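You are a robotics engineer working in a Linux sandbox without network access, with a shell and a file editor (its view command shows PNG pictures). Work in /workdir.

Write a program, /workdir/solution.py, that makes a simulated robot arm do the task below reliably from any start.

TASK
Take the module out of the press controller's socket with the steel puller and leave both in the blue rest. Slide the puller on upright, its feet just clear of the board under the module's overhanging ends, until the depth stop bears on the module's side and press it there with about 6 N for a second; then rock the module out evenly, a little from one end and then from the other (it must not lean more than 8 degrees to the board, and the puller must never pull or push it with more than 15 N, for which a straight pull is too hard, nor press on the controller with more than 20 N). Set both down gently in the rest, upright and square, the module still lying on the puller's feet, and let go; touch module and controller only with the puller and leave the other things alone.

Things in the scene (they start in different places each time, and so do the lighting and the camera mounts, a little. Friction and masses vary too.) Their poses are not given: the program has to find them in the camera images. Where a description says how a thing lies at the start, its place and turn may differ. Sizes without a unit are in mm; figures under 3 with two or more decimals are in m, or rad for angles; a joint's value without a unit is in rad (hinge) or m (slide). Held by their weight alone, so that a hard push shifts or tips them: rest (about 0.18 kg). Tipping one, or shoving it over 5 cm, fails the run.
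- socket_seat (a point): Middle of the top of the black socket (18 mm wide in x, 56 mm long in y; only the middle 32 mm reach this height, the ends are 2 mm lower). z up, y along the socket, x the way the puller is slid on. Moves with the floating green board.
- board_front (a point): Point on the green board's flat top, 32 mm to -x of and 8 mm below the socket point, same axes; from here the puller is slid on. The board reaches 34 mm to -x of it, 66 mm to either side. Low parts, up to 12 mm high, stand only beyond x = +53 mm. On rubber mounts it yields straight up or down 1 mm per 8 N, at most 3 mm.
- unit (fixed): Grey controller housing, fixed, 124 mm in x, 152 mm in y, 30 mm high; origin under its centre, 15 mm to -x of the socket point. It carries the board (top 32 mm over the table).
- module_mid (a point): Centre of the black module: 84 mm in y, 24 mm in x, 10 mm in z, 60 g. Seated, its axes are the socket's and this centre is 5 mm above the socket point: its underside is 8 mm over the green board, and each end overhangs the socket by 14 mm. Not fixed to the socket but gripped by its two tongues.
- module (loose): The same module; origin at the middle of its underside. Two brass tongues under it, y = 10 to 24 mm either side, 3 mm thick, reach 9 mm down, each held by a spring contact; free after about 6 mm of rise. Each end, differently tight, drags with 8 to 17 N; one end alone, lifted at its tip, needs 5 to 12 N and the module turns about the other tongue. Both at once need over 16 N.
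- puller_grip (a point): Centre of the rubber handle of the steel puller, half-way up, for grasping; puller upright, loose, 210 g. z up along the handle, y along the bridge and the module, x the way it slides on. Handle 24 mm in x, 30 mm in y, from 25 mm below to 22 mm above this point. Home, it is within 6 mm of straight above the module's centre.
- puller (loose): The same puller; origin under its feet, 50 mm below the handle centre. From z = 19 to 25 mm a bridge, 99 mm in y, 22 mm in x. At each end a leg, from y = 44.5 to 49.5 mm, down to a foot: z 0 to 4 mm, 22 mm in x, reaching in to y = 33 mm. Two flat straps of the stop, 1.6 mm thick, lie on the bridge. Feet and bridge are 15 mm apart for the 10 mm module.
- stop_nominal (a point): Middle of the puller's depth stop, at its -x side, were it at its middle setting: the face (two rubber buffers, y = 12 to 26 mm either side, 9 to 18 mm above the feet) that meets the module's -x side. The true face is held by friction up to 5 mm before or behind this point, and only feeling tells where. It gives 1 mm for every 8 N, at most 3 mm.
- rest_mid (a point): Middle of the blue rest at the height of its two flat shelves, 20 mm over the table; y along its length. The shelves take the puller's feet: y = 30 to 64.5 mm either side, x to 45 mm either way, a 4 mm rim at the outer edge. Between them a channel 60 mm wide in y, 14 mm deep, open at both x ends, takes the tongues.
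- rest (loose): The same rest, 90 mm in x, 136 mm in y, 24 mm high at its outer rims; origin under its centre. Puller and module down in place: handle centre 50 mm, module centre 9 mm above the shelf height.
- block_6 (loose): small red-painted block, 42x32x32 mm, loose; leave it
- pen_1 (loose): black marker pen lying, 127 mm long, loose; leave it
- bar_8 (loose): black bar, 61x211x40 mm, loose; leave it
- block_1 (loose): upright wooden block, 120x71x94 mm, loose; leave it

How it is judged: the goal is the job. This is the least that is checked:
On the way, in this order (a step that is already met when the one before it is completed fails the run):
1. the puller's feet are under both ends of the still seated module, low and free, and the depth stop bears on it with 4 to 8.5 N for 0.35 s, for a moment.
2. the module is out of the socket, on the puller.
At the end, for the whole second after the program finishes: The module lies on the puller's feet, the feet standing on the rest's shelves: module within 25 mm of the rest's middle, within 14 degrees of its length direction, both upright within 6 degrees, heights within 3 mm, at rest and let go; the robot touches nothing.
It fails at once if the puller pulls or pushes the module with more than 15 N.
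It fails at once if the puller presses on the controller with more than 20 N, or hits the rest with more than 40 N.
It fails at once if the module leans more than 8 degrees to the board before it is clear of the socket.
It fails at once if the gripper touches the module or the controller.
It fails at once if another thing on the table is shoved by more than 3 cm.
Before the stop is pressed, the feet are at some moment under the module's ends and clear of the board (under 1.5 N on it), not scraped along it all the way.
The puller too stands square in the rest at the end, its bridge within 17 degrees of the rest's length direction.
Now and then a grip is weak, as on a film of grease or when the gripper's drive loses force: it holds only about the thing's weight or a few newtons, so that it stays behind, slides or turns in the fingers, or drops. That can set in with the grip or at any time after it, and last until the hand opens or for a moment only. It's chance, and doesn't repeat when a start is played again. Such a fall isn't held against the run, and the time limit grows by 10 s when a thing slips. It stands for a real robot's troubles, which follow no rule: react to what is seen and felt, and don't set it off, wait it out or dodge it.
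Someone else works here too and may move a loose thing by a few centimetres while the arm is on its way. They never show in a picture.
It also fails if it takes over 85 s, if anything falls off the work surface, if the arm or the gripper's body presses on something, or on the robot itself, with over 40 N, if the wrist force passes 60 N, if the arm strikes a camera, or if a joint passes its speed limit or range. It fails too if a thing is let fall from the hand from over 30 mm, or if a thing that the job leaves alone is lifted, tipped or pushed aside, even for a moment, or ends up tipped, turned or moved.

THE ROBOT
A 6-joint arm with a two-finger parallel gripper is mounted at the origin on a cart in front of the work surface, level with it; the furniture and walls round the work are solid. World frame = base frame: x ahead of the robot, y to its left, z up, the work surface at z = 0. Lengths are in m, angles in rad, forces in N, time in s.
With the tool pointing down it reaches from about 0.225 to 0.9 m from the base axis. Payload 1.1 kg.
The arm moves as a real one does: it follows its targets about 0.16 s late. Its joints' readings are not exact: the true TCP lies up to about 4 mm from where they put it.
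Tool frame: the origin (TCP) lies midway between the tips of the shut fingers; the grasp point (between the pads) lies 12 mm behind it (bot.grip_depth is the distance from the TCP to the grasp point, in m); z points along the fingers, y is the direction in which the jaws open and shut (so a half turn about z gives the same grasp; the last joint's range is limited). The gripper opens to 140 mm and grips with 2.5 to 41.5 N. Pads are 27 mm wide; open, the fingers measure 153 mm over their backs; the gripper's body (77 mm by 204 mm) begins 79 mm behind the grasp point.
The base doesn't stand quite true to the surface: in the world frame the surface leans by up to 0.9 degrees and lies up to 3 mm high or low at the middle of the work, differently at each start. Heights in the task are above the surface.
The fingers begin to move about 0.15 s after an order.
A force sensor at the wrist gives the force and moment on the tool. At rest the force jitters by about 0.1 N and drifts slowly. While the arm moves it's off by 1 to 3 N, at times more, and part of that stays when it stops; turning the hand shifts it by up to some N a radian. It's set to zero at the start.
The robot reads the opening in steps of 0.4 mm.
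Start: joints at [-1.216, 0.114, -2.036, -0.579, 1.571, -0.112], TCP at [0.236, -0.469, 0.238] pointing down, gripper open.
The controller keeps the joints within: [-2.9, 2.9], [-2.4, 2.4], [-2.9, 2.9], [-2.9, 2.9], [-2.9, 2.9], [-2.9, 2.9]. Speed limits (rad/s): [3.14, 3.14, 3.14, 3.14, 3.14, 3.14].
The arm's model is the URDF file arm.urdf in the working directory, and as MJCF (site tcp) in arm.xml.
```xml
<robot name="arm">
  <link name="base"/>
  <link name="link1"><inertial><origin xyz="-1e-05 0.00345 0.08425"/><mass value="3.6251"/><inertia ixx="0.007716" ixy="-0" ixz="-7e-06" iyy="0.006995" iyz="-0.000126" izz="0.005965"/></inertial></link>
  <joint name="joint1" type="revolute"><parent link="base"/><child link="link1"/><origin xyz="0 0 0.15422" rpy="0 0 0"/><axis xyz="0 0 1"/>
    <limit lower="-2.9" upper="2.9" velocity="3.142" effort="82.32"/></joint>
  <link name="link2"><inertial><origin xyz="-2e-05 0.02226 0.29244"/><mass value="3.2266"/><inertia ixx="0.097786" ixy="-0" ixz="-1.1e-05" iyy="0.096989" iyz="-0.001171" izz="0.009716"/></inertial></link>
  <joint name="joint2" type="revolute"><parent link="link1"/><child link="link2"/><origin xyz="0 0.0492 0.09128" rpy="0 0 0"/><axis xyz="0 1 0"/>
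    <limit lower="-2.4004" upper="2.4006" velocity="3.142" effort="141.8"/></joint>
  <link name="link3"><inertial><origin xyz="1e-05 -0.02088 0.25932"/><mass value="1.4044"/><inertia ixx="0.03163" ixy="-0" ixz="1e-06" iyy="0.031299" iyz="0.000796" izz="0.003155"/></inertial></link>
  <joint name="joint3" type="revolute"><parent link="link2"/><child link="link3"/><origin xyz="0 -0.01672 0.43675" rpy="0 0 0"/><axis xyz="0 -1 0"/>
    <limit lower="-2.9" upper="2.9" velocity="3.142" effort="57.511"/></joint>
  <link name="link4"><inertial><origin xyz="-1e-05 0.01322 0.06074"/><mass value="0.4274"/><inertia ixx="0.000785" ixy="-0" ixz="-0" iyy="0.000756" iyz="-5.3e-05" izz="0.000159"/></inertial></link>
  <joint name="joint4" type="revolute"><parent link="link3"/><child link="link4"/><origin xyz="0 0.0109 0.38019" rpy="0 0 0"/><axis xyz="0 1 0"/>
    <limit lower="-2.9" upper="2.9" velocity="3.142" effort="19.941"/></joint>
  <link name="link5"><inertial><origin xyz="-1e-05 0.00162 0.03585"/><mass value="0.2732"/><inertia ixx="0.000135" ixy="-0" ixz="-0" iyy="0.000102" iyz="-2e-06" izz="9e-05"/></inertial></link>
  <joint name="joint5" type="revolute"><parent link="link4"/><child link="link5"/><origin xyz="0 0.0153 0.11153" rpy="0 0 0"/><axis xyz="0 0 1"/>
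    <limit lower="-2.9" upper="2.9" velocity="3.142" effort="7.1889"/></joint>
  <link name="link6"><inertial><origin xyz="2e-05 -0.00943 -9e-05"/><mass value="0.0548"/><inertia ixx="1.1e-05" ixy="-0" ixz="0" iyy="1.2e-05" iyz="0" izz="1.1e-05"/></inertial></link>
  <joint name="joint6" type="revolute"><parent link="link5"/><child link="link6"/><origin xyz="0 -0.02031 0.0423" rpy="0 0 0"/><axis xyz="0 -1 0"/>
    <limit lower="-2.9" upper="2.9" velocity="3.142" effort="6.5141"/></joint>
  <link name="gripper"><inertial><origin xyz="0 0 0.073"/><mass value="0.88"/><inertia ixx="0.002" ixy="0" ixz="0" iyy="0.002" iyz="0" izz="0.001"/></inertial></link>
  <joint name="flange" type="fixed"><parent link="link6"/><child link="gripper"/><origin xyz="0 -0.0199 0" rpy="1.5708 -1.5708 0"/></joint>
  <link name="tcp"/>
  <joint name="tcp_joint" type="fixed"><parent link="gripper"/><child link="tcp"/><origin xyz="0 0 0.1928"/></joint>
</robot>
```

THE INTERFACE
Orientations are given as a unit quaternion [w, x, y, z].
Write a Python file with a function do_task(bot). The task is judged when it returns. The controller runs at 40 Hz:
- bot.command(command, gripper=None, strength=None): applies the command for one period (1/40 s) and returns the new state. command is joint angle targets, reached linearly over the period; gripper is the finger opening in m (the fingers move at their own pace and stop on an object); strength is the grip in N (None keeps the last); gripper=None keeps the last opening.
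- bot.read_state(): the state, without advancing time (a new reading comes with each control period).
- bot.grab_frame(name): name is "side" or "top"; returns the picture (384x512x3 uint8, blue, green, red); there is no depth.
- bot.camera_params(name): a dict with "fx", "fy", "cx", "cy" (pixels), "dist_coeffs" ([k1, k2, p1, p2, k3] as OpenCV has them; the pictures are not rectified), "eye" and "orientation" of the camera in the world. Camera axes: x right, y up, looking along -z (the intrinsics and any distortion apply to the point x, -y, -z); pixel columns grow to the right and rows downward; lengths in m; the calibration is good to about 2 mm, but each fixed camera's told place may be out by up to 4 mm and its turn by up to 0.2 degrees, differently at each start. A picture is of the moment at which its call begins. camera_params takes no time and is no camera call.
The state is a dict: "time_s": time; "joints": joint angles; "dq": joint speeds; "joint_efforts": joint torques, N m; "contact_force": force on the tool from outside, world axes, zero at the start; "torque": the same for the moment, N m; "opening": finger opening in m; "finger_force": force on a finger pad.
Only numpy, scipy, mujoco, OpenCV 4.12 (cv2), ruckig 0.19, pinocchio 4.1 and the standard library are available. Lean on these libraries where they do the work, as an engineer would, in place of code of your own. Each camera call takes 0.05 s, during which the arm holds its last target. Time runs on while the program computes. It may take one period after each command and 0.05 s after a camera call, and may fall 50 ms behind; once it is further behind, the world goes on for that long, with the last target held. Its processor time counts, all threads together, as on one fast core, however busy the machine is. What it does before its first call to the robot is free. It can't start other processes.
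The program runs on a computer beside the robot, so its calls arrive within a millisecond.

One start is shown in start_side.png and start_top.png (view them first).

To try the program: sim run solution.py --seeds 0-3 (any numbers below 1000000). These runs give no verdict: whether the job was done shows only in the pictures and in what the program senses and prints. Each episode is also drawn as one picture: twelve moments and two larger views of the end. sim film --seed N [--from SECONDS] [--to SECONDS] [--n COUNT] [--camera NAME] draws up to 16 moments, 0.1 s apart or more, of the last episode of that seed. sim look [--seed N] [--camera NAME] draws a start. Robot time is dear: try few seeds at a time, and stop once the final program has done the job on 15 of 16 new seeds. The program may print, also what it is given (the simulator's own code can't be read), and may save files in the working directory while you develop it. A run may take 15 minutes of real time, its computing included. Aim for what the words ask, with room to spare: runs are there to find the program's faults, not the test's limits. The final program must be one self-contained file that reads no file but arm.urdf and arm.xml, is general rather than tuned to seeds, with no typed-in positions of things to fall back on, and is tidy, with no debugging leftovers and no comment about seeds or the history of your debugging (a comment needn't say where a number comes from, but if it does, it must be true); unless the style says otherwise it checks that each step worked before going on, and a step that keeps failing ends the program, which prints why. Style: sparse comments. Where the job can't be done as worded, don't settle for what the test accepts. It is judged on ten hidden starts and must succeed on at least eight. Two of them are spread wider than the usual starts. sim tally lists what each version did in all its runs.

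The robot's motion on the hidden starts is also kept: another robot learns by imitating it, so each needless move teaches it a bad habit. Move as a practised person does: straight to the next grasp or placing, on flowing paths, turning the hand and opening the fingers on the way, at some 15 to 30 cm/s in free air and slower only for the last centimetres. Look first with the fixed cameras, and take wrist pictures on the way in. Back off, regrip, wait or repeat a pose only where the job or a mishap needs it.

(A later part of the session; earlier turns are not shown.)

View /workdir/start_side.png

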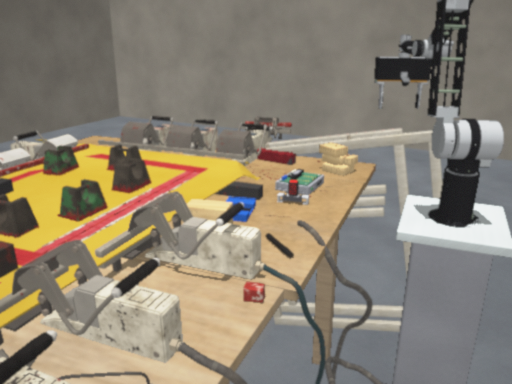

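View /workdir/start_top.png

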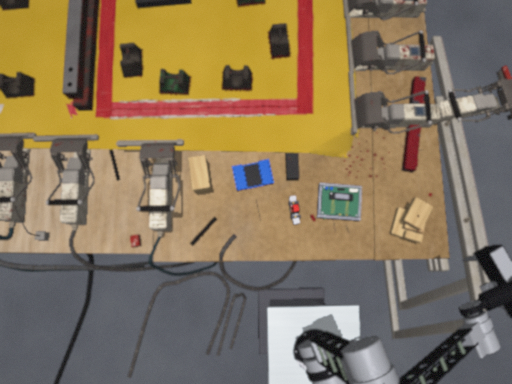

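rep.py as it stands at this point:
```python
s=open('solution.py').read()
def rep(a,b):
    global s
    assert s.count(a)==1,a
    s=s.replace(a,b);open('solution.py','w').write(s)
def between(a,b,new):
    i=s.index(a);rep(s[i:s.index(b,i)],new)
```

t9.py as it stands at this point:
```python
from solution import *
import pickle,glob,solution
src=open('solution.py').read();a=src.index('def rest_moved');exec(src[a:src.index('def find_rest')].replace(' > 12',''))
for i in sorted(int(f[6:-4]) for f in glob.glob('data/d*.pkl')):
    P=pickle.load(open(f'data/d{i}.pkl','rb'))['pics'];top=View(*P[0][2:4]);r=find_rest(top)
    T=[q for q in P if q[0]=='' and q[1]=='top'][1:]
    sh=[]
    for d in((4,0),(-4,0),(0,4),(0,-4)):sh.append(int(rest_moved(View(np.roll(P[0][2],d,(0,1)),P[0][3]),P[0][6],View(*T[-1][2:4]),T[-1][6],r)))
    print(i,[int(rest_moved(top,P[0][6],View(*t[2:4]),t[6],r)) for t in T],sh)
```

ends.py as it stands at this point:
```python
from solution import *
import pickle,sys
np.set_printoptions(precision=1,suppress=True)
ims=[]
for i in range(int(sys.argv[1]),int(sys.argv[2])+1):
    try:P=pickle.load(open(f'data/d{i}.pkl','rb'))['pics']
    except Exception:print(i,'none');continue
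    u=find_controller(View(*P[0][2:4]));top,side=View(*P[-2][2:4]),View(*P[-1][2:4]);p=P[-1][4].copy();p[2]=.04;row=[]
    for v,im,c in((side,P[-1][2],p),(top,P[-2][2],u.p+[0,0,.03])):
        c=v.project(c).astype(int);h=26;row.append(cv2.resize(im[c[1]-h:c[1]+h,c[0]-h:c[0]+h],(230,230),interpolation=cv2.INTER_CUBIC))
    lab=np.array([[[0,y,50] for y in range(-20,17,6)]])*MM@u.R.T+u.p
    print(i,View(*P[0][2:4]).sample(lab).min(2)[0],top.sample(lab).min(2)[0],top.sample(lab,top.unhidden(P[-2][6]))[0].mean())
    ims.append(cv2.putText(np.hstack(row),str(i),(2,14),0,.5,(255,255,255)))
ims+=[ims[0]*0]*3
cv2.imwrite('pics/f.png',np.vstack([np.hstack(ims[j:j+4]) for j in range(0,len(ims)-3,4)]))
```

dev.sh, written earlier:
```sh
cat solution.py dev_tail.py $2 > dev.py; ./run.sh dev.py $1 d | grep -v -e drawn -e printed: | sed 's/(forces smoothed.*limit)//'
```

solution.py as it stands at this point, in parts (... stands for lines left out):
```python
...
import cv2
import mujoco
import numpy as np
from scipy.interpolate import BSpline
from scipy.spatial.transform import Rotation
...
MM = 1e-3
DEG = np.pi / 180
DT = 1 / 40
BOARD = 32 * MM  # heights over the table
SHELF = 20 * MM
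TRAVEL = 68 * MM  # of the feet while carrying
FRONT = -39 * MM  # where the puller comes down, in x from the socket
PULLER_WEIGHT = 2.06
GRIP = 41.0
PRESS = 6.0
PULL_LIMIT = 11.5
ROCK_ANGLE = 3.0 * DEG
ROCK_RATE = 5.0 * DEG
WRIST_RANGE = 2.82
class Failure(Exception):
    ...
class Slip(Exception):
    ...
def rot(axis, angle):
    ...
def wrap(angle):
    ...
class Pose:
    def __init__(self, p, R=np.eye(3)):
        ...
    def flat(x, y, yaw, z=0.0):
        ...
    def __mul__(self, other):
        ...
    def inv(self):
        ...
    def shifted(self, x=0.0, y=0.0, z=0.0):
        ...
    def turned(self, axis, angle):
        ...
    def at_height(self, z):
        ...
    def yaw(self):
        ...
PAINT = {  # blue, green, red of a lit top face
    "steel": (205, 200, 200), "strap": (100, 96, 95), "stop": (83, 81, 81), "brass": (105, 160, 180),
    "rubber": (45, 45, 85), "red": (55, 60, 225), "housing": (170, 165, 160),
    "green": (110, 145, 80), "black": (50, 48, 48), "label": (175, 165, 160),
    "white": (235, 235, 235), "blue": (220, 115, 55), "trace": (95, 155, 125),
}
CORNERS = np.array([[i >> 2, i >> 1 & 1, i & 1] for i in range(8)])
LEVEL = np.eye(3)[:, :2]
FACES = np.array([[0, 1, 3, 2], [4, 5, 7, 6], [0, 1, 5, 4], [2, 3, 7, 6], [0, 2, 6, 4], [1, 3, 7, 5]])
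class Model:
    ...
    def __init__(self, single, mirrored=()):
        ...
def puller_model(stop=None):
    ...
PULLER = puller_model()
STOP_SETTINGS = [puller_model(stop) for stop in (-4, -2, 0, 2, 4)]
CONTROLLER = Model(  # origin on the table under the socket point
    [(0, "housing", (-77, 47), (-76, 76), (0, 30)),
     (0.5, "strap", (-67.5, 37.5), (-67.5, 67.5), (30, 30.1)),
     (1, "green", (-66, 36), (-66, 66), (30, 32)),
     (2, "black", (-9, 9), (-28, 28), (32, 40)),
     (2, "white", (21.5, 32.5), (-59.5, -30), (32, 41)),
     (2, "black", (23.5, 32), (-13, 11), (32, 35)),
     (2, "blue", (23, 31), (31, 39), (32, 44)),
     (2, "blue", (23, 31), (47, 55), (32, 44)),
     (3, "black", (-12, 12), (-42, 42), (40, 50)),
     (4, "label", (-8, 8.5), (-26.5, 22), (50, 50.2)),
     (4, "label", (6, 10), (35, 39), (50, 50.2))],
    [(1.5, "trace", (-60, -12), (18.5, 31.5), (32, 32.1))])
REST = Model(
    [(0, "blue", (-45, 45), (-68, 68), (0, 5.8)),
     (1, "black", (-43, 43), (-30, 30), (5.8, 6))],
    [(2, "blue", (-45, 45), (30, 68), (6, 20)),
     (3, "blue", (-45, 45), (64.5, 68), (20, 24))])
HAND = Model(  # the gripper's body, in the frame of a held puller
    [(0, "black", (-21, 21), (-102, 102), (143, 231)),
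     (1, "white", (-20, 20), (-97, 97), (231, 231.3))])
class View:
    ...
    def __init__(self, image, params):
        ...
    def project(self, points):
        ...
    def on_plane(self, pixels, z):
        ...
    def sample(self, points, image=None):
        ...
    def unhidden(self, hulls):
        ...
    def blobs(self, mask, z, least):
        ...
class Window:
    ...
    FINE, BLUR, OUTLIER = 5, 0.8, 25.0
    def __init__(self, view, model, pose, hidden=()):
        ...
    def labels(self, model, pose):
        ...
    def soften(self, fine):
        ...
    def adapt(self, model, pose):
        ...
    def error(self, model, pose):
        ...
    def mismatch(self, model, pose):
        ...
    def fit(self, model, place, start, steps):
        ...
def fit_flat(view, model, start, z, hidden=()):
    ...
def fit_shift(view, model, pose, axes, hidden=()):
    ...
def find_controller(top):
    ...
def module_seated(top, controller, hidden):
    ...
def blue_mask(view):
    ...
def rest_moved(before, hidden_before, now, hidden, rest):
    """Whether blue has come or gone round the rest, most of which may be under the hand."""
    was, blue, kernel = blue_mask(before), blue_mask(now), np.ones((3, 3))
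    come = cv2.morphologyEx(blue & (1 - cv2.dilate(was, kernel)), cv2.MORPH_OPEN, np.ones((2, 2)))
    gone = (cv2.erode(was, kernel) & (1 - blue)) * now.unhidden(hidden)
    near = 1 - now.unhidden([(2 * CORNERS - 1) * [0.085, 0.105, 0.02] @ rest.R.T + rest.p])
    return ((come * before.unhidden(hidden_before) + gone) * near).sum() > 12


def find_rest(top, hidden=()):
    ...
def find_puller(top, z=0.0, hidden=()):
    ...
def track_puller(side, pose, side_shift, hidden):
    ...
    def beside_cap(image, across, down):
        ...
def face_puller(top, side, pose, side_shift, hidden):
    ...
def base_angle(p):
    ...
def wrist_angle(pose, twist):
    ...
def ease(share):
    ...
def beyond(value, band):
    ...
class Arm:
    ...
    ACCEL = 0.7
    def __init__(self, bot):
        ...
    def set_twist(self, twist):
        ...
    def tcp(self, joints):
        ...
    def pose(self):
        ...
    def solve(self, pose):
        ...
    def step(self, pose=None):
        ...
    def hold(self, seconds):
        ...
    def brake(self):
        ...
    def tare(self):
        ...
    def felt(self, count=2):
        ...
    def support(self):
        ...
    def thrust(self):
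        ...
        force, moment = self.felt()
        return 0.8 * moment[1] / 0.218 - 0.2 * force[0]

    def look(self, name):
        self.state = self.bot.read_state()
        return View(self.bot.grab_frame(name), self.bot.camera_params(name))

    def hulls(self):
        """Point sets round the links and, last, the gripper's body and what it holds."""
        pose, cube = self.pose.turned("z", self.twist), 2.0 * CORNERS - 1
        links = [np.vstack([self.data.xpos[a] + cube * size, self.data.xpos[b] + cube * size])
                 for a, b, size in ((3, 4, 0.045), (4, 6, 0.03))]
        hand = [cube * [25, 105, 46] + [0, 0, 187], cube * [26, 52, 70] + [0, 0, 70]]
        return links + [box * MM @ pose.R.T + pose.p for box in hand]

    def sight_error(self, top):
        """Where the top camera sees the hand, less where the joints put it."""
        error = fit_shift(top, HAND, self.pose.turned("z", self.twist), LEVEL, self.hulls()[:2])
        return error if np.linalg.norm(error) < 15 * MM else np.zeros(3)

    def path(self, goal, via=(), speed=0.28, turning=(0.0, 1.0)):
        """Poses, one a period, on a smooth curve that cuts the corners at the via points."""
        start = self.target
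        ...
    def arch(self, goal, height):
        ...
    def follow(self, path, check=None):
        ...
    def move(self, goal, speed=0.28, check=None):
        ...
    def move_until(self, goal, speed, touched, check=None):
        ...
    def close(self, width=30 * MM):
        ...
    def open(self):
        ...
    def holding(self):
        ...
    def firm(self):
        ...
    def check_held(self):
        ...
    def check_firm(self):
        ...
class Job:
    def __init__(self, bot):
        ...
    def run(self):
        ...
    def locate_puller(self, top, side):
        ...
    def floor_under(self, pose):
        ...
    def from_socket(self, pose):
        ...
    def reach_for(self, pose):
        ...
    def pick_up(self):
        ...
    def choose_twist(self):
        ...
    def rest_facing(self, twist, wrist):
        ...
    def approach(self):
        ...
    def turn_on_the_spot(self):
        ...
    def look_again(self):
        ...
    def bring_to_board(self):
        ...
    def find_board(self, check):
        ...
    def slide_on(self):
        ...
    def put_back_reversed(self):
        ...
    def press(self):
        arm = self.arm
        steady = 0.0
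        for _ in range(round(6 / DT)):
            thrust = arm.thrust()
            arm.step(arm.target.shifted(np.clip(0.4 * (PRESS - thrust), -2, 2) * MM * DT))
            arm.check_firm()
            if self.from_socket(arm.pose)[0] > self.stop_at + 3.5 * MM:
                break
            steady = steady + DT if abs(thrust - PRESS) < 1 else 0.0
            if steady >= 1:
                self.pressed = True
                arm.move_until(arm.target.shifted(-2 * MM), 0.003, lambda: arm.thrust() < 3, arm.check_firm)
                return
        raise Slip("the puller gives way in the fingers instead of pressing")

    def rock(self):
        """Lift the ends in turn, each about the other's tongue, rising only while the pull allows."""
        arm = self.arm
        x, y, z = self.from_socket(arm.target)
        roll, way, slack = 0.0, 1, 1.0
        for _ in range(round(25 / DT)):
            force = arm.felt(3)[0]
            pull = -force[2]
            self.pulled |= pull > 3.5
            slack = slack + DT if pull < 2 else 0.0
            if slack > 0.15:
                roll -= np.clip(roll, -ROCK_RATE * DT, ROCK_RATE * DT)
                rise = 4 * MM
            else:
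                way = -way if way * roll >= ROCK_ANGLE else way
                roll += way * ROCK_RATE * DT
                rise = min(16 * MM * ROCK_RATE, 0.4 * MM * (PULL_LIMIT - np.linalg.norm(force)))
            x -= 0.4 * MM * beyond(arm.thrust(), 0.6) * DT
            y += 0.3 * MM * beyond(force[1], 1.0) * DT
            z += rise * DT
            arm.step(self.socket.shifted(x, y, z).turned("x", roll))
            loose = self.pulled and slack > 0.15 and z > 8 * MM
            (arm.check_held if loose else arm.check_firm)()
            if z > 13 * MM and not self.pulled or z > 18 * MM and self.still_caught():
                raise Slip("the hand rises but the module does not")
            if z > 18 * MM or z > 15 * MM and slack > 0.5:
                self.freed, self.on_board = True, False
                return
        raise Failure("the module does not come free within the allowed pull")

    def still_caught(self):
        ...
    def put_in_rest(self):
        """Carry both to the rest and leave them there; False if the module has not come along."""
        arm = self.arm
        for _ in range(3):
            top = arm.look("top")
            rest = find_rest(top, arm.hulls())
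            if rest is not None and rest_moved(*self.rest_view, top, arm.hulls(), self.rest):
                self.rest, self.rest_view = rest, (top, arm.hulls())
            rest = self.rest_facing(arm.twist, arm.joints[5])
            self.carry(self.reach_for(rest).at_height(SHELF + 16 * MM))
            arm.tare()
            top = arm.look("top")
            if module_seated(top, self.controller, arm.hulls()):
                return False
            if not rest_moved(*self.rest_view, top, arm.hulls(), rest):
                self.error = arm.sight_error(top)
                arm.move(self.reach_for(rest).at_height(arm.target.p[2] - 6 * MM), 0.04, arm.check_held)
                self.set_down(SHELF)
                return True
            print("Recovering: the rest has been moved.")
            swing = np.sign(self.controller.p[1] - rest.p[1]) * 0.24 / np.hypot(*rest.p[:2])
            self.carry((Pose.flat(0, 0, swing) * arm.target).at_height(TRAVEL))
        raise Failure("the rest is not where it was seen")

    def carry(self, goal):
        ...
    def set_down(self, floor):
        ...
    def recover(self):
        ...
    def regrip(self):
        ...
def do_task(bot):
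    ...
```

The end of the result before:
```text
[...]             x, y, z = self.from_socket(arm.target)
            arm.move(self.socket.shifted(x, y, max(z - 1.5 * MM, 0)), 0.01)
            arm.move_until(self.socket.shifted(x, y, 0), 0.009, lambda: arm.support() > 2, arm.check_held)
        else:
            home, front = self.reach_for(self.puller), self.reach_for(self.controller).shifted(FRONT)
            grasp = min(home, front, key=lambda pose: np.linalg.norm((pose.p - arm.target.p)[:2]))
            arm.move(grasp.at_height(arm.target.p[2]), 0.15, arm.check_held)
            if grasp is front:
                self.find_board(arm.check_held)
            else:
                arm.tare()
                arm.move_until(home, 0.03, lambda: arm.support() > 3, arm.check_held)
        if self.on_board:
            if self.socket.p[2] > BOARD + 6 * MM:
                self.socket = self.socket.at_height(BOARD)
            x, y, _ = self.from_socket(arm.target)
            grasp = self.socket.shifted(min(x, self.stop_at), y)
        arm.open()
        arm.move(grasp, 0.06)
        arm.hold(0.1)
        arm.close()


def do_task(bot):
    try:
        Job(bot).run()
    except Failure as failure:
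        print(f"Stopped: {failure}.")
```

```bash
cd /workdir; python3 - <<'E'
from rep import *
between('    def hulls','    def sight_error','''    def hulls(self):
        """Point sets round the wrist, the forearm, the motor between them, the gripper and what it holds."""
        pose, cube = self.pose.turned("z", self.twist), 2.0 * CORNERS - 1
        elbow, motor, _, wrist = self.data.xpos[3:7]
        axis = 0.075 * self.data.xmat[4].reshape(3, 3)[:, 1]
        links = ((motor, wrist, 0.03), (elbow, motor, 0.045), (motor - axis, motor + axis, 0.04))
        hand = (cube * [25, 105, 46] + [0, 0, 187], cube * [28, 53, 70] + [0, 0, 70])
        return ([np.vstack([a + cube * size, b + cube * size]) for a, b, size in links]
                + [box * MM @ pose.R.T + pose.p for box in hand])

''')
rep("self.stop_at + 3.5 * MM","self.stop_at + 2.5 * MM")
rep(".sum() > 12",".sum() > 15")
rep('''            top = arm.look("top")
            if module_seated(top, self.controller, arm.hulls()):
                return False
            if not rest_moved(*self.rest_view, top, arm.hulls(), rest):
''','''            top, hidden = arm.look("top"), arm.hulls()
            if module_seated(top, self.controller, hidden):
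                return False
            if not rest_moved(*self.rest_view, top, hidden, rest):
''')
rep('''                self.set_down(SHELF)
''','''                self.set_down(SHELF)
                if rest_moved(*self.rest_view, arm.look("top"), hidden + arm.hulls(), rest):
                    raise Failure("the rest shifted as the puller was set down")
''')
rep('''            (arm.check_held if loose else arm.check_firm)()
            if z > 13 * MM and not self.pulled or z > 18 * MM and self.still_caught():''','''            (arm.check_held if loose else arm.check_firm)()  # a loose module would topple in a regrip here
            if (z > 13 * MM and not self.pulled) or (z > 18 * MM and self.still_caught()):''')
rep("z > 18 * MM or z > 15 * MM and slack > 0.5","z > 18 * MM or (z > 15 * MM and slack > 0.5)")
E
sed -i 's/> 12/> 15/' t9.py; python3 t9.py | tr '\n' ' '; echo; ./dev.sh 26-31 | grep -v -e locate_; python3 ends.py 26 31 > /dev/null
python3 - <<'E'
import pickle,numpy as np
np.set_printoptions(precision=0,suppress=True,linewidth=220)
L=pickle.load(open('data/d28.pkl','rb'))['log'];p=np.array([l['p'] for l in L]);t=np.array([l['time_s'] for l in L])
print((np.linalg.norm(np.diff(p,axis=0),axis=1)/np.diff(t)*100)[:260:2])
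E
```

View /workdir/pics/f.png

```text
0 [0, 2] [29, 29, 32, 48] 1 [0, 0] [43, 48, 52, 94] 2 [0, 0] [33, 68, 55, 66] 3 [0, 0, 0, 0] [40, 49, 47, 76] 4 [0, 0] [59, 79, 60, 61] 5 [0, 7] [40, 42, 40, 43] 6 [0, 0] [28, 37, 41, 83] 7 [0, 0] [29, 59, 59, 78] 8 [0, 0] [38, 49, 43, 68] 9 [0, 0] [38, 47, 43, 75] 10 [0, 0] [33, 36, 49, 78] 11 [0, 0] [56, 63, 59, 73] 12 [0, 6] [38, 32, 42, 46] 13 [0, 5] [34, 24, 33, 51] 14 [0, 0] [50, 61, 51, 77] 15 [0, 0] [42, 45, 60, 71] 16 [0, 0] [48, 50, 67, 61] 17 [0, 0] [30, 23, 57, 65] 18 [0, 0] [36, 63, 54, 104] 19 [0, 0] [30, 50, 47, 89] 20 [0, 0] [33, 61, 47, 56] 21 [0, 0] [52, 55, 43, 55] 22 [0, 0] [30, 64, 59, 92] 23 [62, 0, 0, 0] [59, 65, 53, 47] 
seed 26: ran (29.05 s, 0.12 s of it while the program computed)
  peaks : {'wrist_N': 9.25, 'joint_speed': 0.71}
    3.9 approach True Fz -1.3..1.2 Fx -1.8 [537.3   5.8   0. ] -175 sure True tw 1.6 err [-2.   2.8  0. ]
    6.3 turn_on_the_spot  Fz -0.2..3.5 Fx -0.5 
    10.7 find_board  Fz -0.5..3.6 Fx -0.6 z 30.9 roll 0.27 err [-1.7  3.9  0. ]
    14.2 slide_on True Fz -0.5..3.7 Fx -1.6 [0.4 0.  1.9]
    16.9 press  Fz 0.0..1.2 Fx -5.9 [1.  0.1 1.7]
    22.9 rock  Fz -7.4..0.3 Fx -4.3 first [0.1 0.  4.4] last [-0.2 -0.2 10.4] peak 7.5
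    27.6 set_down  Fz -0.4..7.6 Fx -1.2 z 75.1 err [-2.   2.5  0. ]
seed 27: ran (25.83 s, 0.13 s of it while the program computed)
  peaks : {'wrist_N': 9.12, 'joint_speed': 0.67}; upsets: ['puller was moved 32 mm at 1.9 s']
    4.0 approach True Fz -1.3..1.5 Fx -1.4 [449.   73.4   0. ] -92 sure False tw 0.0 err [ 5.3 -0.5  0. ]
    7.6 find_board  Fz -0.9..3.9 Fx -0.7 z 33.6 roll 0.33 err [4.3 0.  0. ]
    11.0 slide_on True Fz -0.7..4.0 Fx -1.7 [-1.9 -0.   1.9]
    13.6 press  Fz 0.0..1.3 Fx -5.9 [-1.2 -0.   1.7]
    19.7 rock  Fz -7.1..0.8 Fx -4.7 first [-2.  -0.1  4.6] last [-2.2  0.5 11.4] peak 7.2
    24.4 set_down  Fz -0.5..7.3 Fx -1.4 z 73.7 err [ 5.2 -1.8  0. ]
seed 28: ran (26.56 s, 0.18 s of it while the program computed)
  peaks : {'wrist_N': 11.08, 'joint_speed': 0.33}
    4.1 approach True Fz -1.5..1.6 Fx -1.6 [421.8 145.7   0. ] -57 sure True tw 0.0 err [2.2 5.8 0. ]
    7.6 find_board  Fz -0.5..3.8 Fx -0.9 z 33.3 roll -0.15 err [1.8 6.4 0. ]
    11.0 slide_on True Fz -0.6..3.8 Fx -2.1 [-1.4 -0.   1.8]
    13.6 press  Fz 0.0..2.3 Fx -5.7 [-0.7 -0.   1.8]
    20.2 rock  Fz -9.2..1.8 Fx -5.0 first [-1.7 -0.5  4.6] last [-2.7  0.6 11.1] peak 9.3
    25.1 set_down  Fz -0.6..6.8 Fx -1.6 z 74.9 err [2.6 4.5 0. ]
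seed 29: ran (25.78 s, 0.11 s of it while the program computed)
  peaks : {'wrist_N': 10.29, 'joint_speed': 0.35}
    3.4 approach True Fz -1.5..1.4 Fx -2.2 [515.1 -97.6   0. ] 26 sure True tw 0.0 err [1.1 2.  0. ]
    7.9 find_board  Fz -0.8..4.3 Fx -1.0 z 27.7 roll -0.50 err [-0.7  3.1  0. ]
    11.1 slide_on True Fz -0.4..4.3 Fx -2.3 [-6.  -0.   1.8]
    13.5 press  Fz 0.0..2.4 Fx -5.6 [-5.5 -0.1  1.8]
    19.4 rock  Fz -8.0..0.7 Fx -4.2 first [-6.4 -0.4  4.9] last [-7.  -0.3 10.9] peak 8.2
    24.3 set_down  Fz -0.2..5.1 Fx -0.8 z 76.2 err [1.  2.8 0. ]
seed 30: ran (25.48 s, 0.13 s of it while the program computed)
  peaks : {'wrist_N': 10.69, 'joint_speed': 0.19}
    3.4 approach True Fz -1.6..1.8 Fx -1.5 [476.2 -68.    0. ] -19 sure True tw 0.0 err [-0.9 -3.3  0. ]
    7.1 find_board  Fz -1.2..4.6 Fx -1.0 z 30.6 roll -0.32 err [-1.2 -2.   0. ]
    10.9 slide_on True Fz -0.5..4.4 Fx -2.2 [ 4.5 -0.   1.8]
    13.4 press  Fz -0.1..1.2 Fx -5.8 [ 5.  -0.   1.8]
    19.5 rock  Fz -9.0..0.0 Fx -4.5 first [4.1 0.  4.9] last [ 4.  -0.  10.8] peak 9.1
    24.0 set_down  Fz -0.1..4.9 Fx -1.3 z 76.1 err [-0.7 -2.4  0. ]
seed 31: ran (25.85 s, 0.2 s of it while the program computed)
  peaks : {'wrist_N': 10.16, 'joint_speed': 0.51}; upsets: ['puller was moved 18 mm at 2.0 s']
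    4.0 approach True Fz -1.3..1.4 Fx -0.9 [524.2  17.6   0. ] -40 sure True tw 0.0 err [6.4 1.8 0. ]
    8.0 find_board  Fz -0.9..4.4 Fx -0.9 z 30.3 roll 0.50 err [6.2 0.1 0. ]
    10.9 slide_on True Fz -0.7..4.5 Fx -2.0 [-7.9  0.   1.9]
    13.5 press  Fz 0.0..2.0 Fx -5.7 [-7.4  0.1  1.8]
    19.6 rock  Fz -8.2..1.3 Fx -4.6 first [-8.6  0.2  4.9] last [-8.3 -0.4 11.7] peak 8.4
    24.4 set_down  Fz -0.6..5.7 Fx -0.9 z 75.6 err [7.7 2.2 0. ]
6 run
[ 0.  0.  1.  3.  6. 10. 13. 17. 20. 23. 25. 27. 27. 28. 28. 28. 28. 28. 28. 28. 27. 27. 27. 27. 27. 27. 27. 27. 27. 27. 26. 26. 26. 26. 26. 26. 26. 26. 26. 26. 26. 26. 26. 22. 18. 19. 22. 24. 25. 26. 26. 25. 24. 23.
 21. 18. 15. 11.  2.  1.  2.  3.  5.  8. 10. 10.  9.  9.  9.  9.  9.  9.  9.  7.  5.  2.  1.  1.  0.  0.  0.  0.  0.  0.  0.  2.  4.  7. 11. 14. 18. 20. 20. 18. 16. 14. 14. 15. 17. 20. 22. 24. 24. 24. 25. 25. 25. 24.
 22. 19. 15. 13. 12. 11. 10.  7.  4.  2.  2.  2.  1.  0.  0.  1.  1.  1.  1.  1.  1.  1.]
```

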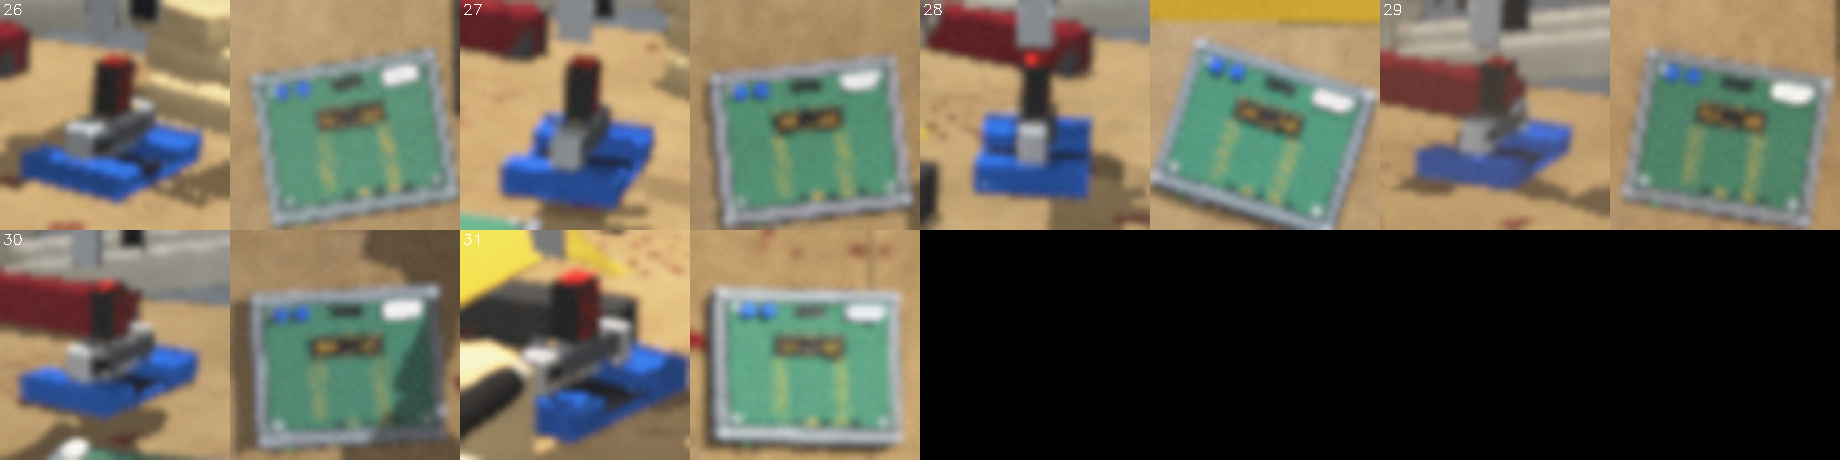

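```bash
cd /workdir; sim run solution.py --seeds 1000-1007 | grep -v drawn | sed 's/(forces smoothed.*limit)//'; sim run solution.py --seeds 1008-1015 | grep -v drawn| sed 's/(forces smoothed.*limit)//'
cat > fin.py <<'E'
import cv2,glob,numpy as np,sys
o=[]
for s in range(int(sys.argv[1]),int(sys.argv[1])+16):
    a=cv2.imread(sorted(glob.glob(f'pics/film_*_{s}.png'))[-1])[675:,600:];b,g,r=cv2.split(a.astype(float))
    m=cv2.GaussianBlur(((b>1.5*g)&(b>2.2*r)&(b>70))*1.,(0,0),10);v,u=np.unravel_index(m.argmax(),m.shape)
    o.append(cv2.putText(cv2.resize(a[v-48:v+32,u-50:u+60],None,fx=4,fy=4,interpolation=cv2.INTER_CUBIC),str(s),(3,15),0,.5,(255,255,255)))
cv2.imwrite('pics/f.png',np.vstack([np.hstack(o[j:j+4]) for j in range(0,16,4)]))
E
python3 fin.py 1000
```

View /workdir/pics/f.png

```text
seed 1000: ran (25.47 s, 0.14 s of it while the program computed)
  peaks : {'wrist_N': 11.05, 'joint_speed': 0.68}; upsets: ['puller was moved 30 mm at 1.9 s']
seed 1001: ran (26.48 s, 0.16 s of it while the program computed)
  peaks : {'wrist_N': 10.91, 'joint_speed': 0.55}; upsets: ['puller was moved 31 mm at 2.3 s']
seed 1002: ran (28.32 s, 0.12 s of it while the program computed)
  peaks : {'wrist_N': 9.15, 'joint_speed': 0.71}
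seed 1003: ran (27.01 s, 0.11 s of it while the program computed)
  peaks : {'wrist_N': 12.0, 'joint_speed': 0.6}; upsets: ['puller was moved 34 mm at 2.0 s']
seed 1004: ran (26.29 s, 0.14 s of it while the program computed)
  peaks : {'wrist_N': 10.77, 'joint_speed': 0.69}; upsets: ['puller was moved 32 mm at 2.1 s']
seed 1005: ran (26.45 s, 0.12 s of it while the program computed)
  peaks : {'wrist_N': 9.71, 'joint_speed': 0.6}
seed 1006: ran (25.85 s, 0.12 s of it while the program computed)
  peaks : {'wrist_N': 9.97, 'joint_speed': 0.67}; upsets: ['puller was moved 27 mm at 1.9 s']
seed 1007: ran (26.56 s, 0.13 s of it while the program computed)
  peaks : {'wrist_N': 9.69, 'joint_speed': 0.68}; upsets: ['puller was moved 19 mm at 2.0 s']
8 run
seed 1008: ran (25.19 s, 0.14 s of it while the program computed)
  peaks : {'wrist_N': 9.62, 'joint_speed': 0.45}; upsets: ['puller was moved 19 mm at 2.0 s']
seed 1009: ran (26.04 s, 0.12 s of it while the program computed)
  peaks : {'wrist_N': 9.58, 'joint_speed': 0.63}; upsets: ['puller was moved 32 mm at 1.8 s']
seed 1010: ran (26.45 s, 0.15 s of it while the program computed)
  peaks : {'wrist_N': 9.81, 'joint_speed': 0.45}
seed 1011: ran (25.15 s, 0.12 s of it while the program computed)
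  peaks : {'wrist_N': 9.97, 'joint_speed': 0.35}; upsets: ['puller was moved 32 mm at 1.6 s']
seed 1012: ran (25.77 s, 0.12 s of it while the program computed)
  peaks : {'wrist_N': 10.79, 'joint_speed': 0.19}
seed 1013: ran (26.58 s, 0.13 s of it while the program computed)
  peaks : {'wrist_N': 9.49, 'joint_speed': 0.55}; upsets: ['puller was moved 30 mm at 2.0 s']
seed 1014: ran (25.27 s, 0.14 s of it while the program computed)
  peaks : {'wrist_N': 10.4, 'joint_speed': 0.34}
seed 1015: ran (26.49 s, 0.14 s of it while the program computed)
  peaks : {'wrist_N': 10.84, 'joint_speed': 0.23}; upsets: ['puller was moved 29 mm at 2.2 s']
8 run
```

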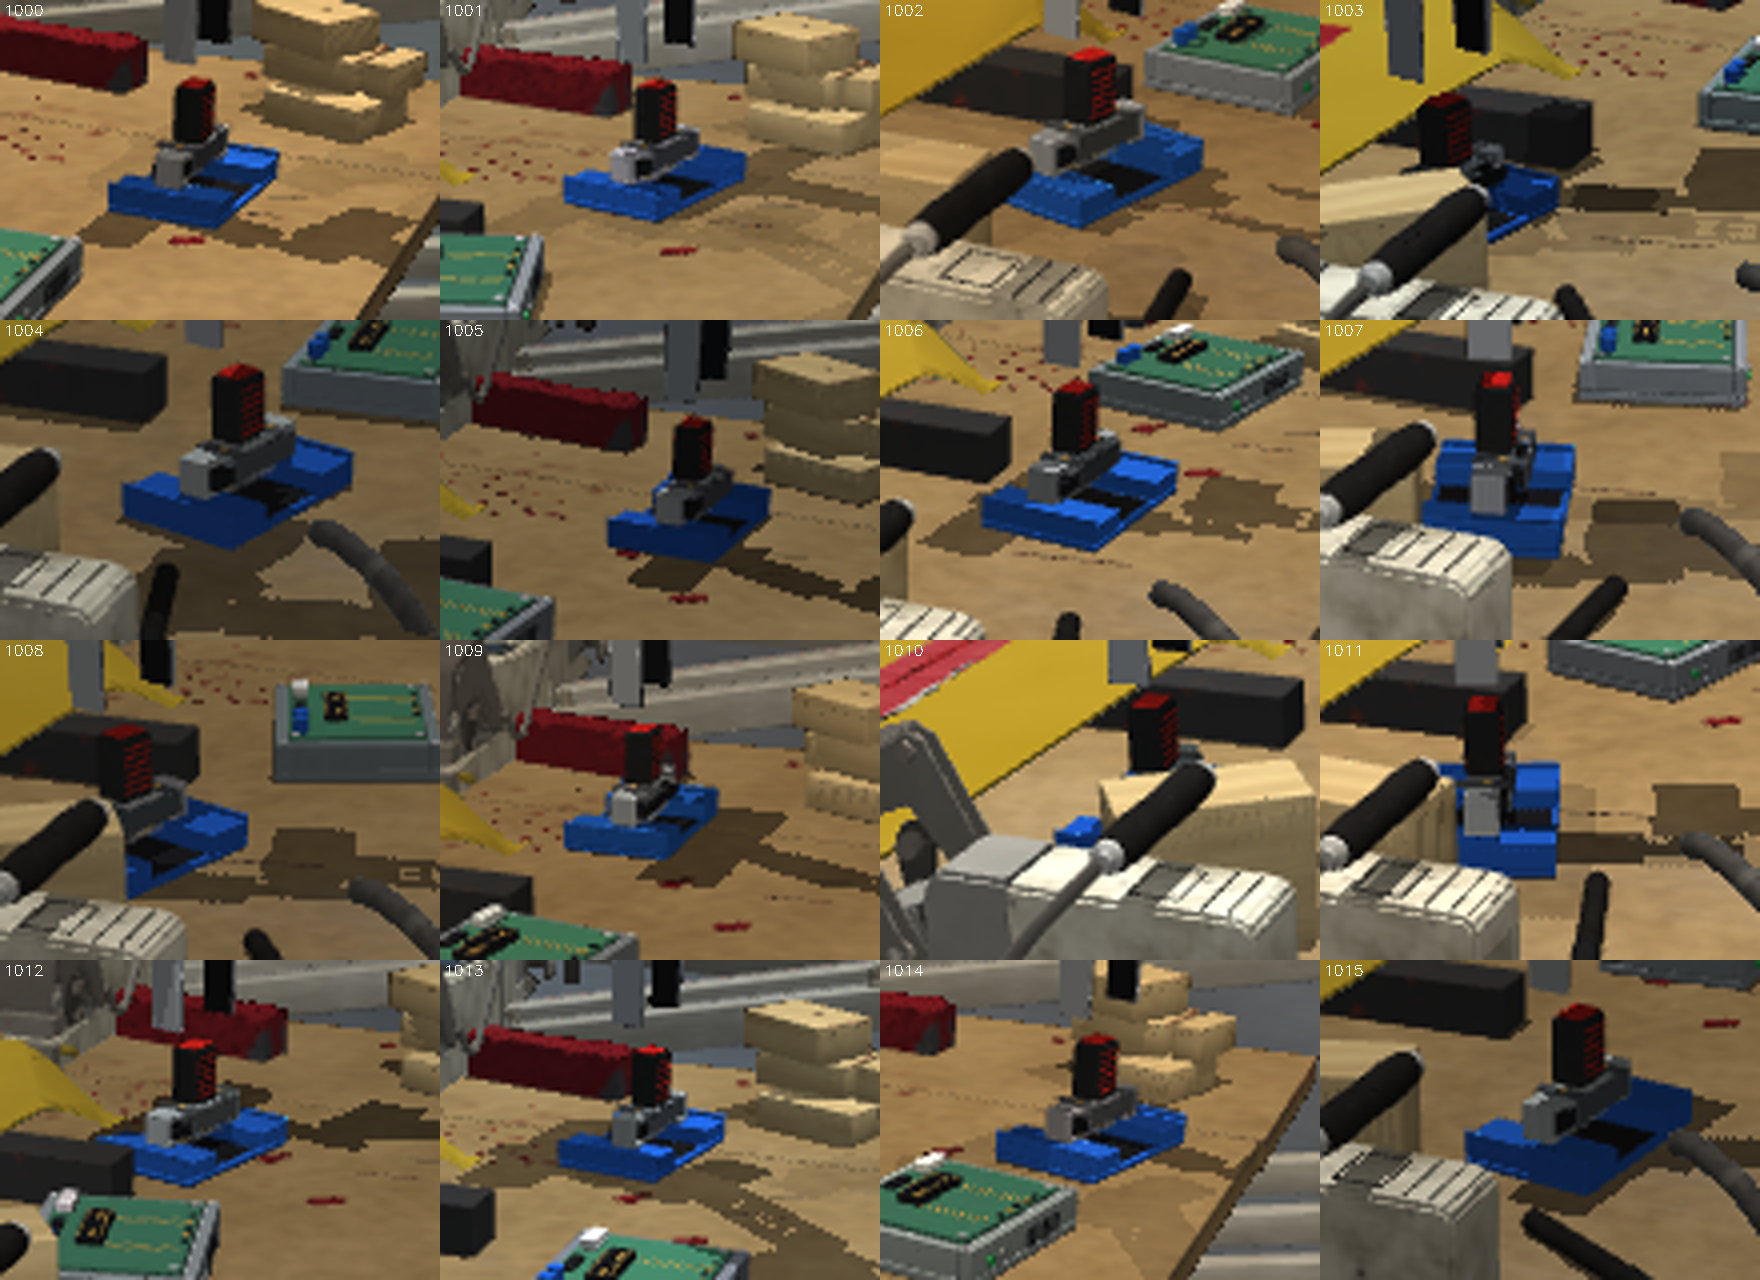

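```bash
cd /workdir; sim tally | tail -8; wc -l solution.py; grep -n -i -E 'dbg|seed|pickle|debug|[^.]open\(|import ' solution.py; python3 - <<'E'
import re,cv2,glob,numpy as np
s=open('solution.py').read()
print('unused:',[n for n in set(re.findall(r'def (\w+)',s)+re.findall(r'^([A-Z_]+) =',s,re.M)) if len(re.findall(r'\b'+n+r'\b',s))<2])
cv2.imwrite('pics/f.png',np.hstack([cv2.resize(cv2.imread(sorted(glob.glob(f'pics/film_*_{k}.png'))[-1])[820:970,220:450],None,fx=3.6,fy=3.6,interpolation=cv2.INTER_CUBIC) for k in(1003,1010)]))
E
```

View /workdir/pics/f.png

```text
version 3, e.py: 6 runs, on seeds 3-7; peak wrist force 62 N, highest fall 0 mm, largest shift of a thing to be left alone 0 mm
version 4, dev.py: 4 runs, on seeds 0-3; peak wrist force 11 N, highest fall 1 mm, largest shift of a thing to be left alone 0 mm
version 5, dev.py: 10 runs, on seeds 4-13; peak wrist force 11 N, highest fall 1 mm, largest shift of a thing to be left alone 0 mm
version 6, dev.py: 5 runs, on seeds 0-4; peak wrist force 12 N, highest fall 1 mm, largest shift of a thing to be left alone 0 mm
version 7, dev.py: 1 runs, on seeds 4; peak wrist force 11 N, highest fall 2 mm, largest shift of a thing to be left alone 0 mm
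version 8, dev.py: 10 runs, on seeds 14-23; peak wrist force 12 N, highest fall 1 mm, largest shift of a thing to be left alone 0 mm
version 9, dev.py: 6 runs, on seeds 26-31; peak wrist force 11 N, highest fall 1 mm, largest shift of a thing to be left alone 0 mm
version 10, solution.py as it stands: 16 runs, on seeds 1000-1015; peak wrist force 12 N, highest fall 1 mm, largest shift of a thing to be left alone 0 mm
955 solution.py
2:import cv2
3:import mujoco
4:import numpy as np
5:from scipy.interpolate import BSpline
6:from scipy.spatial.transform import Rotation
551:    def open(self):
unused: ['__mul__', 'do_task']
```

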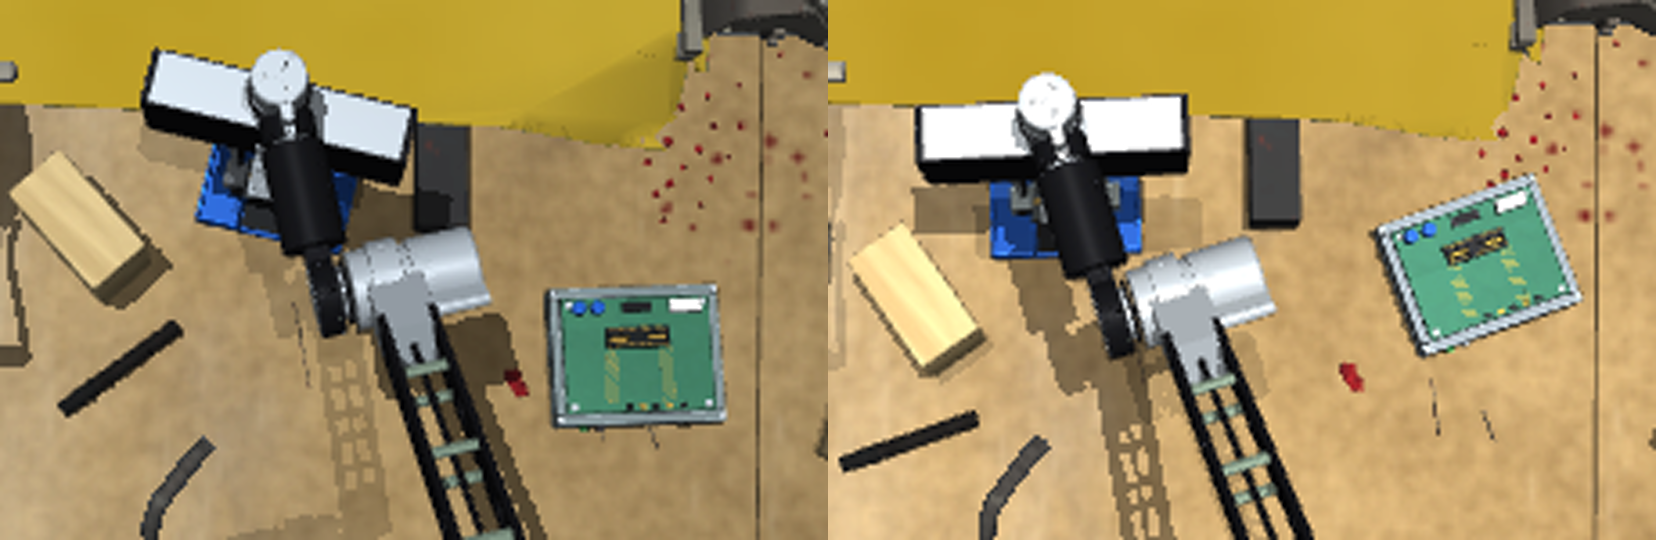

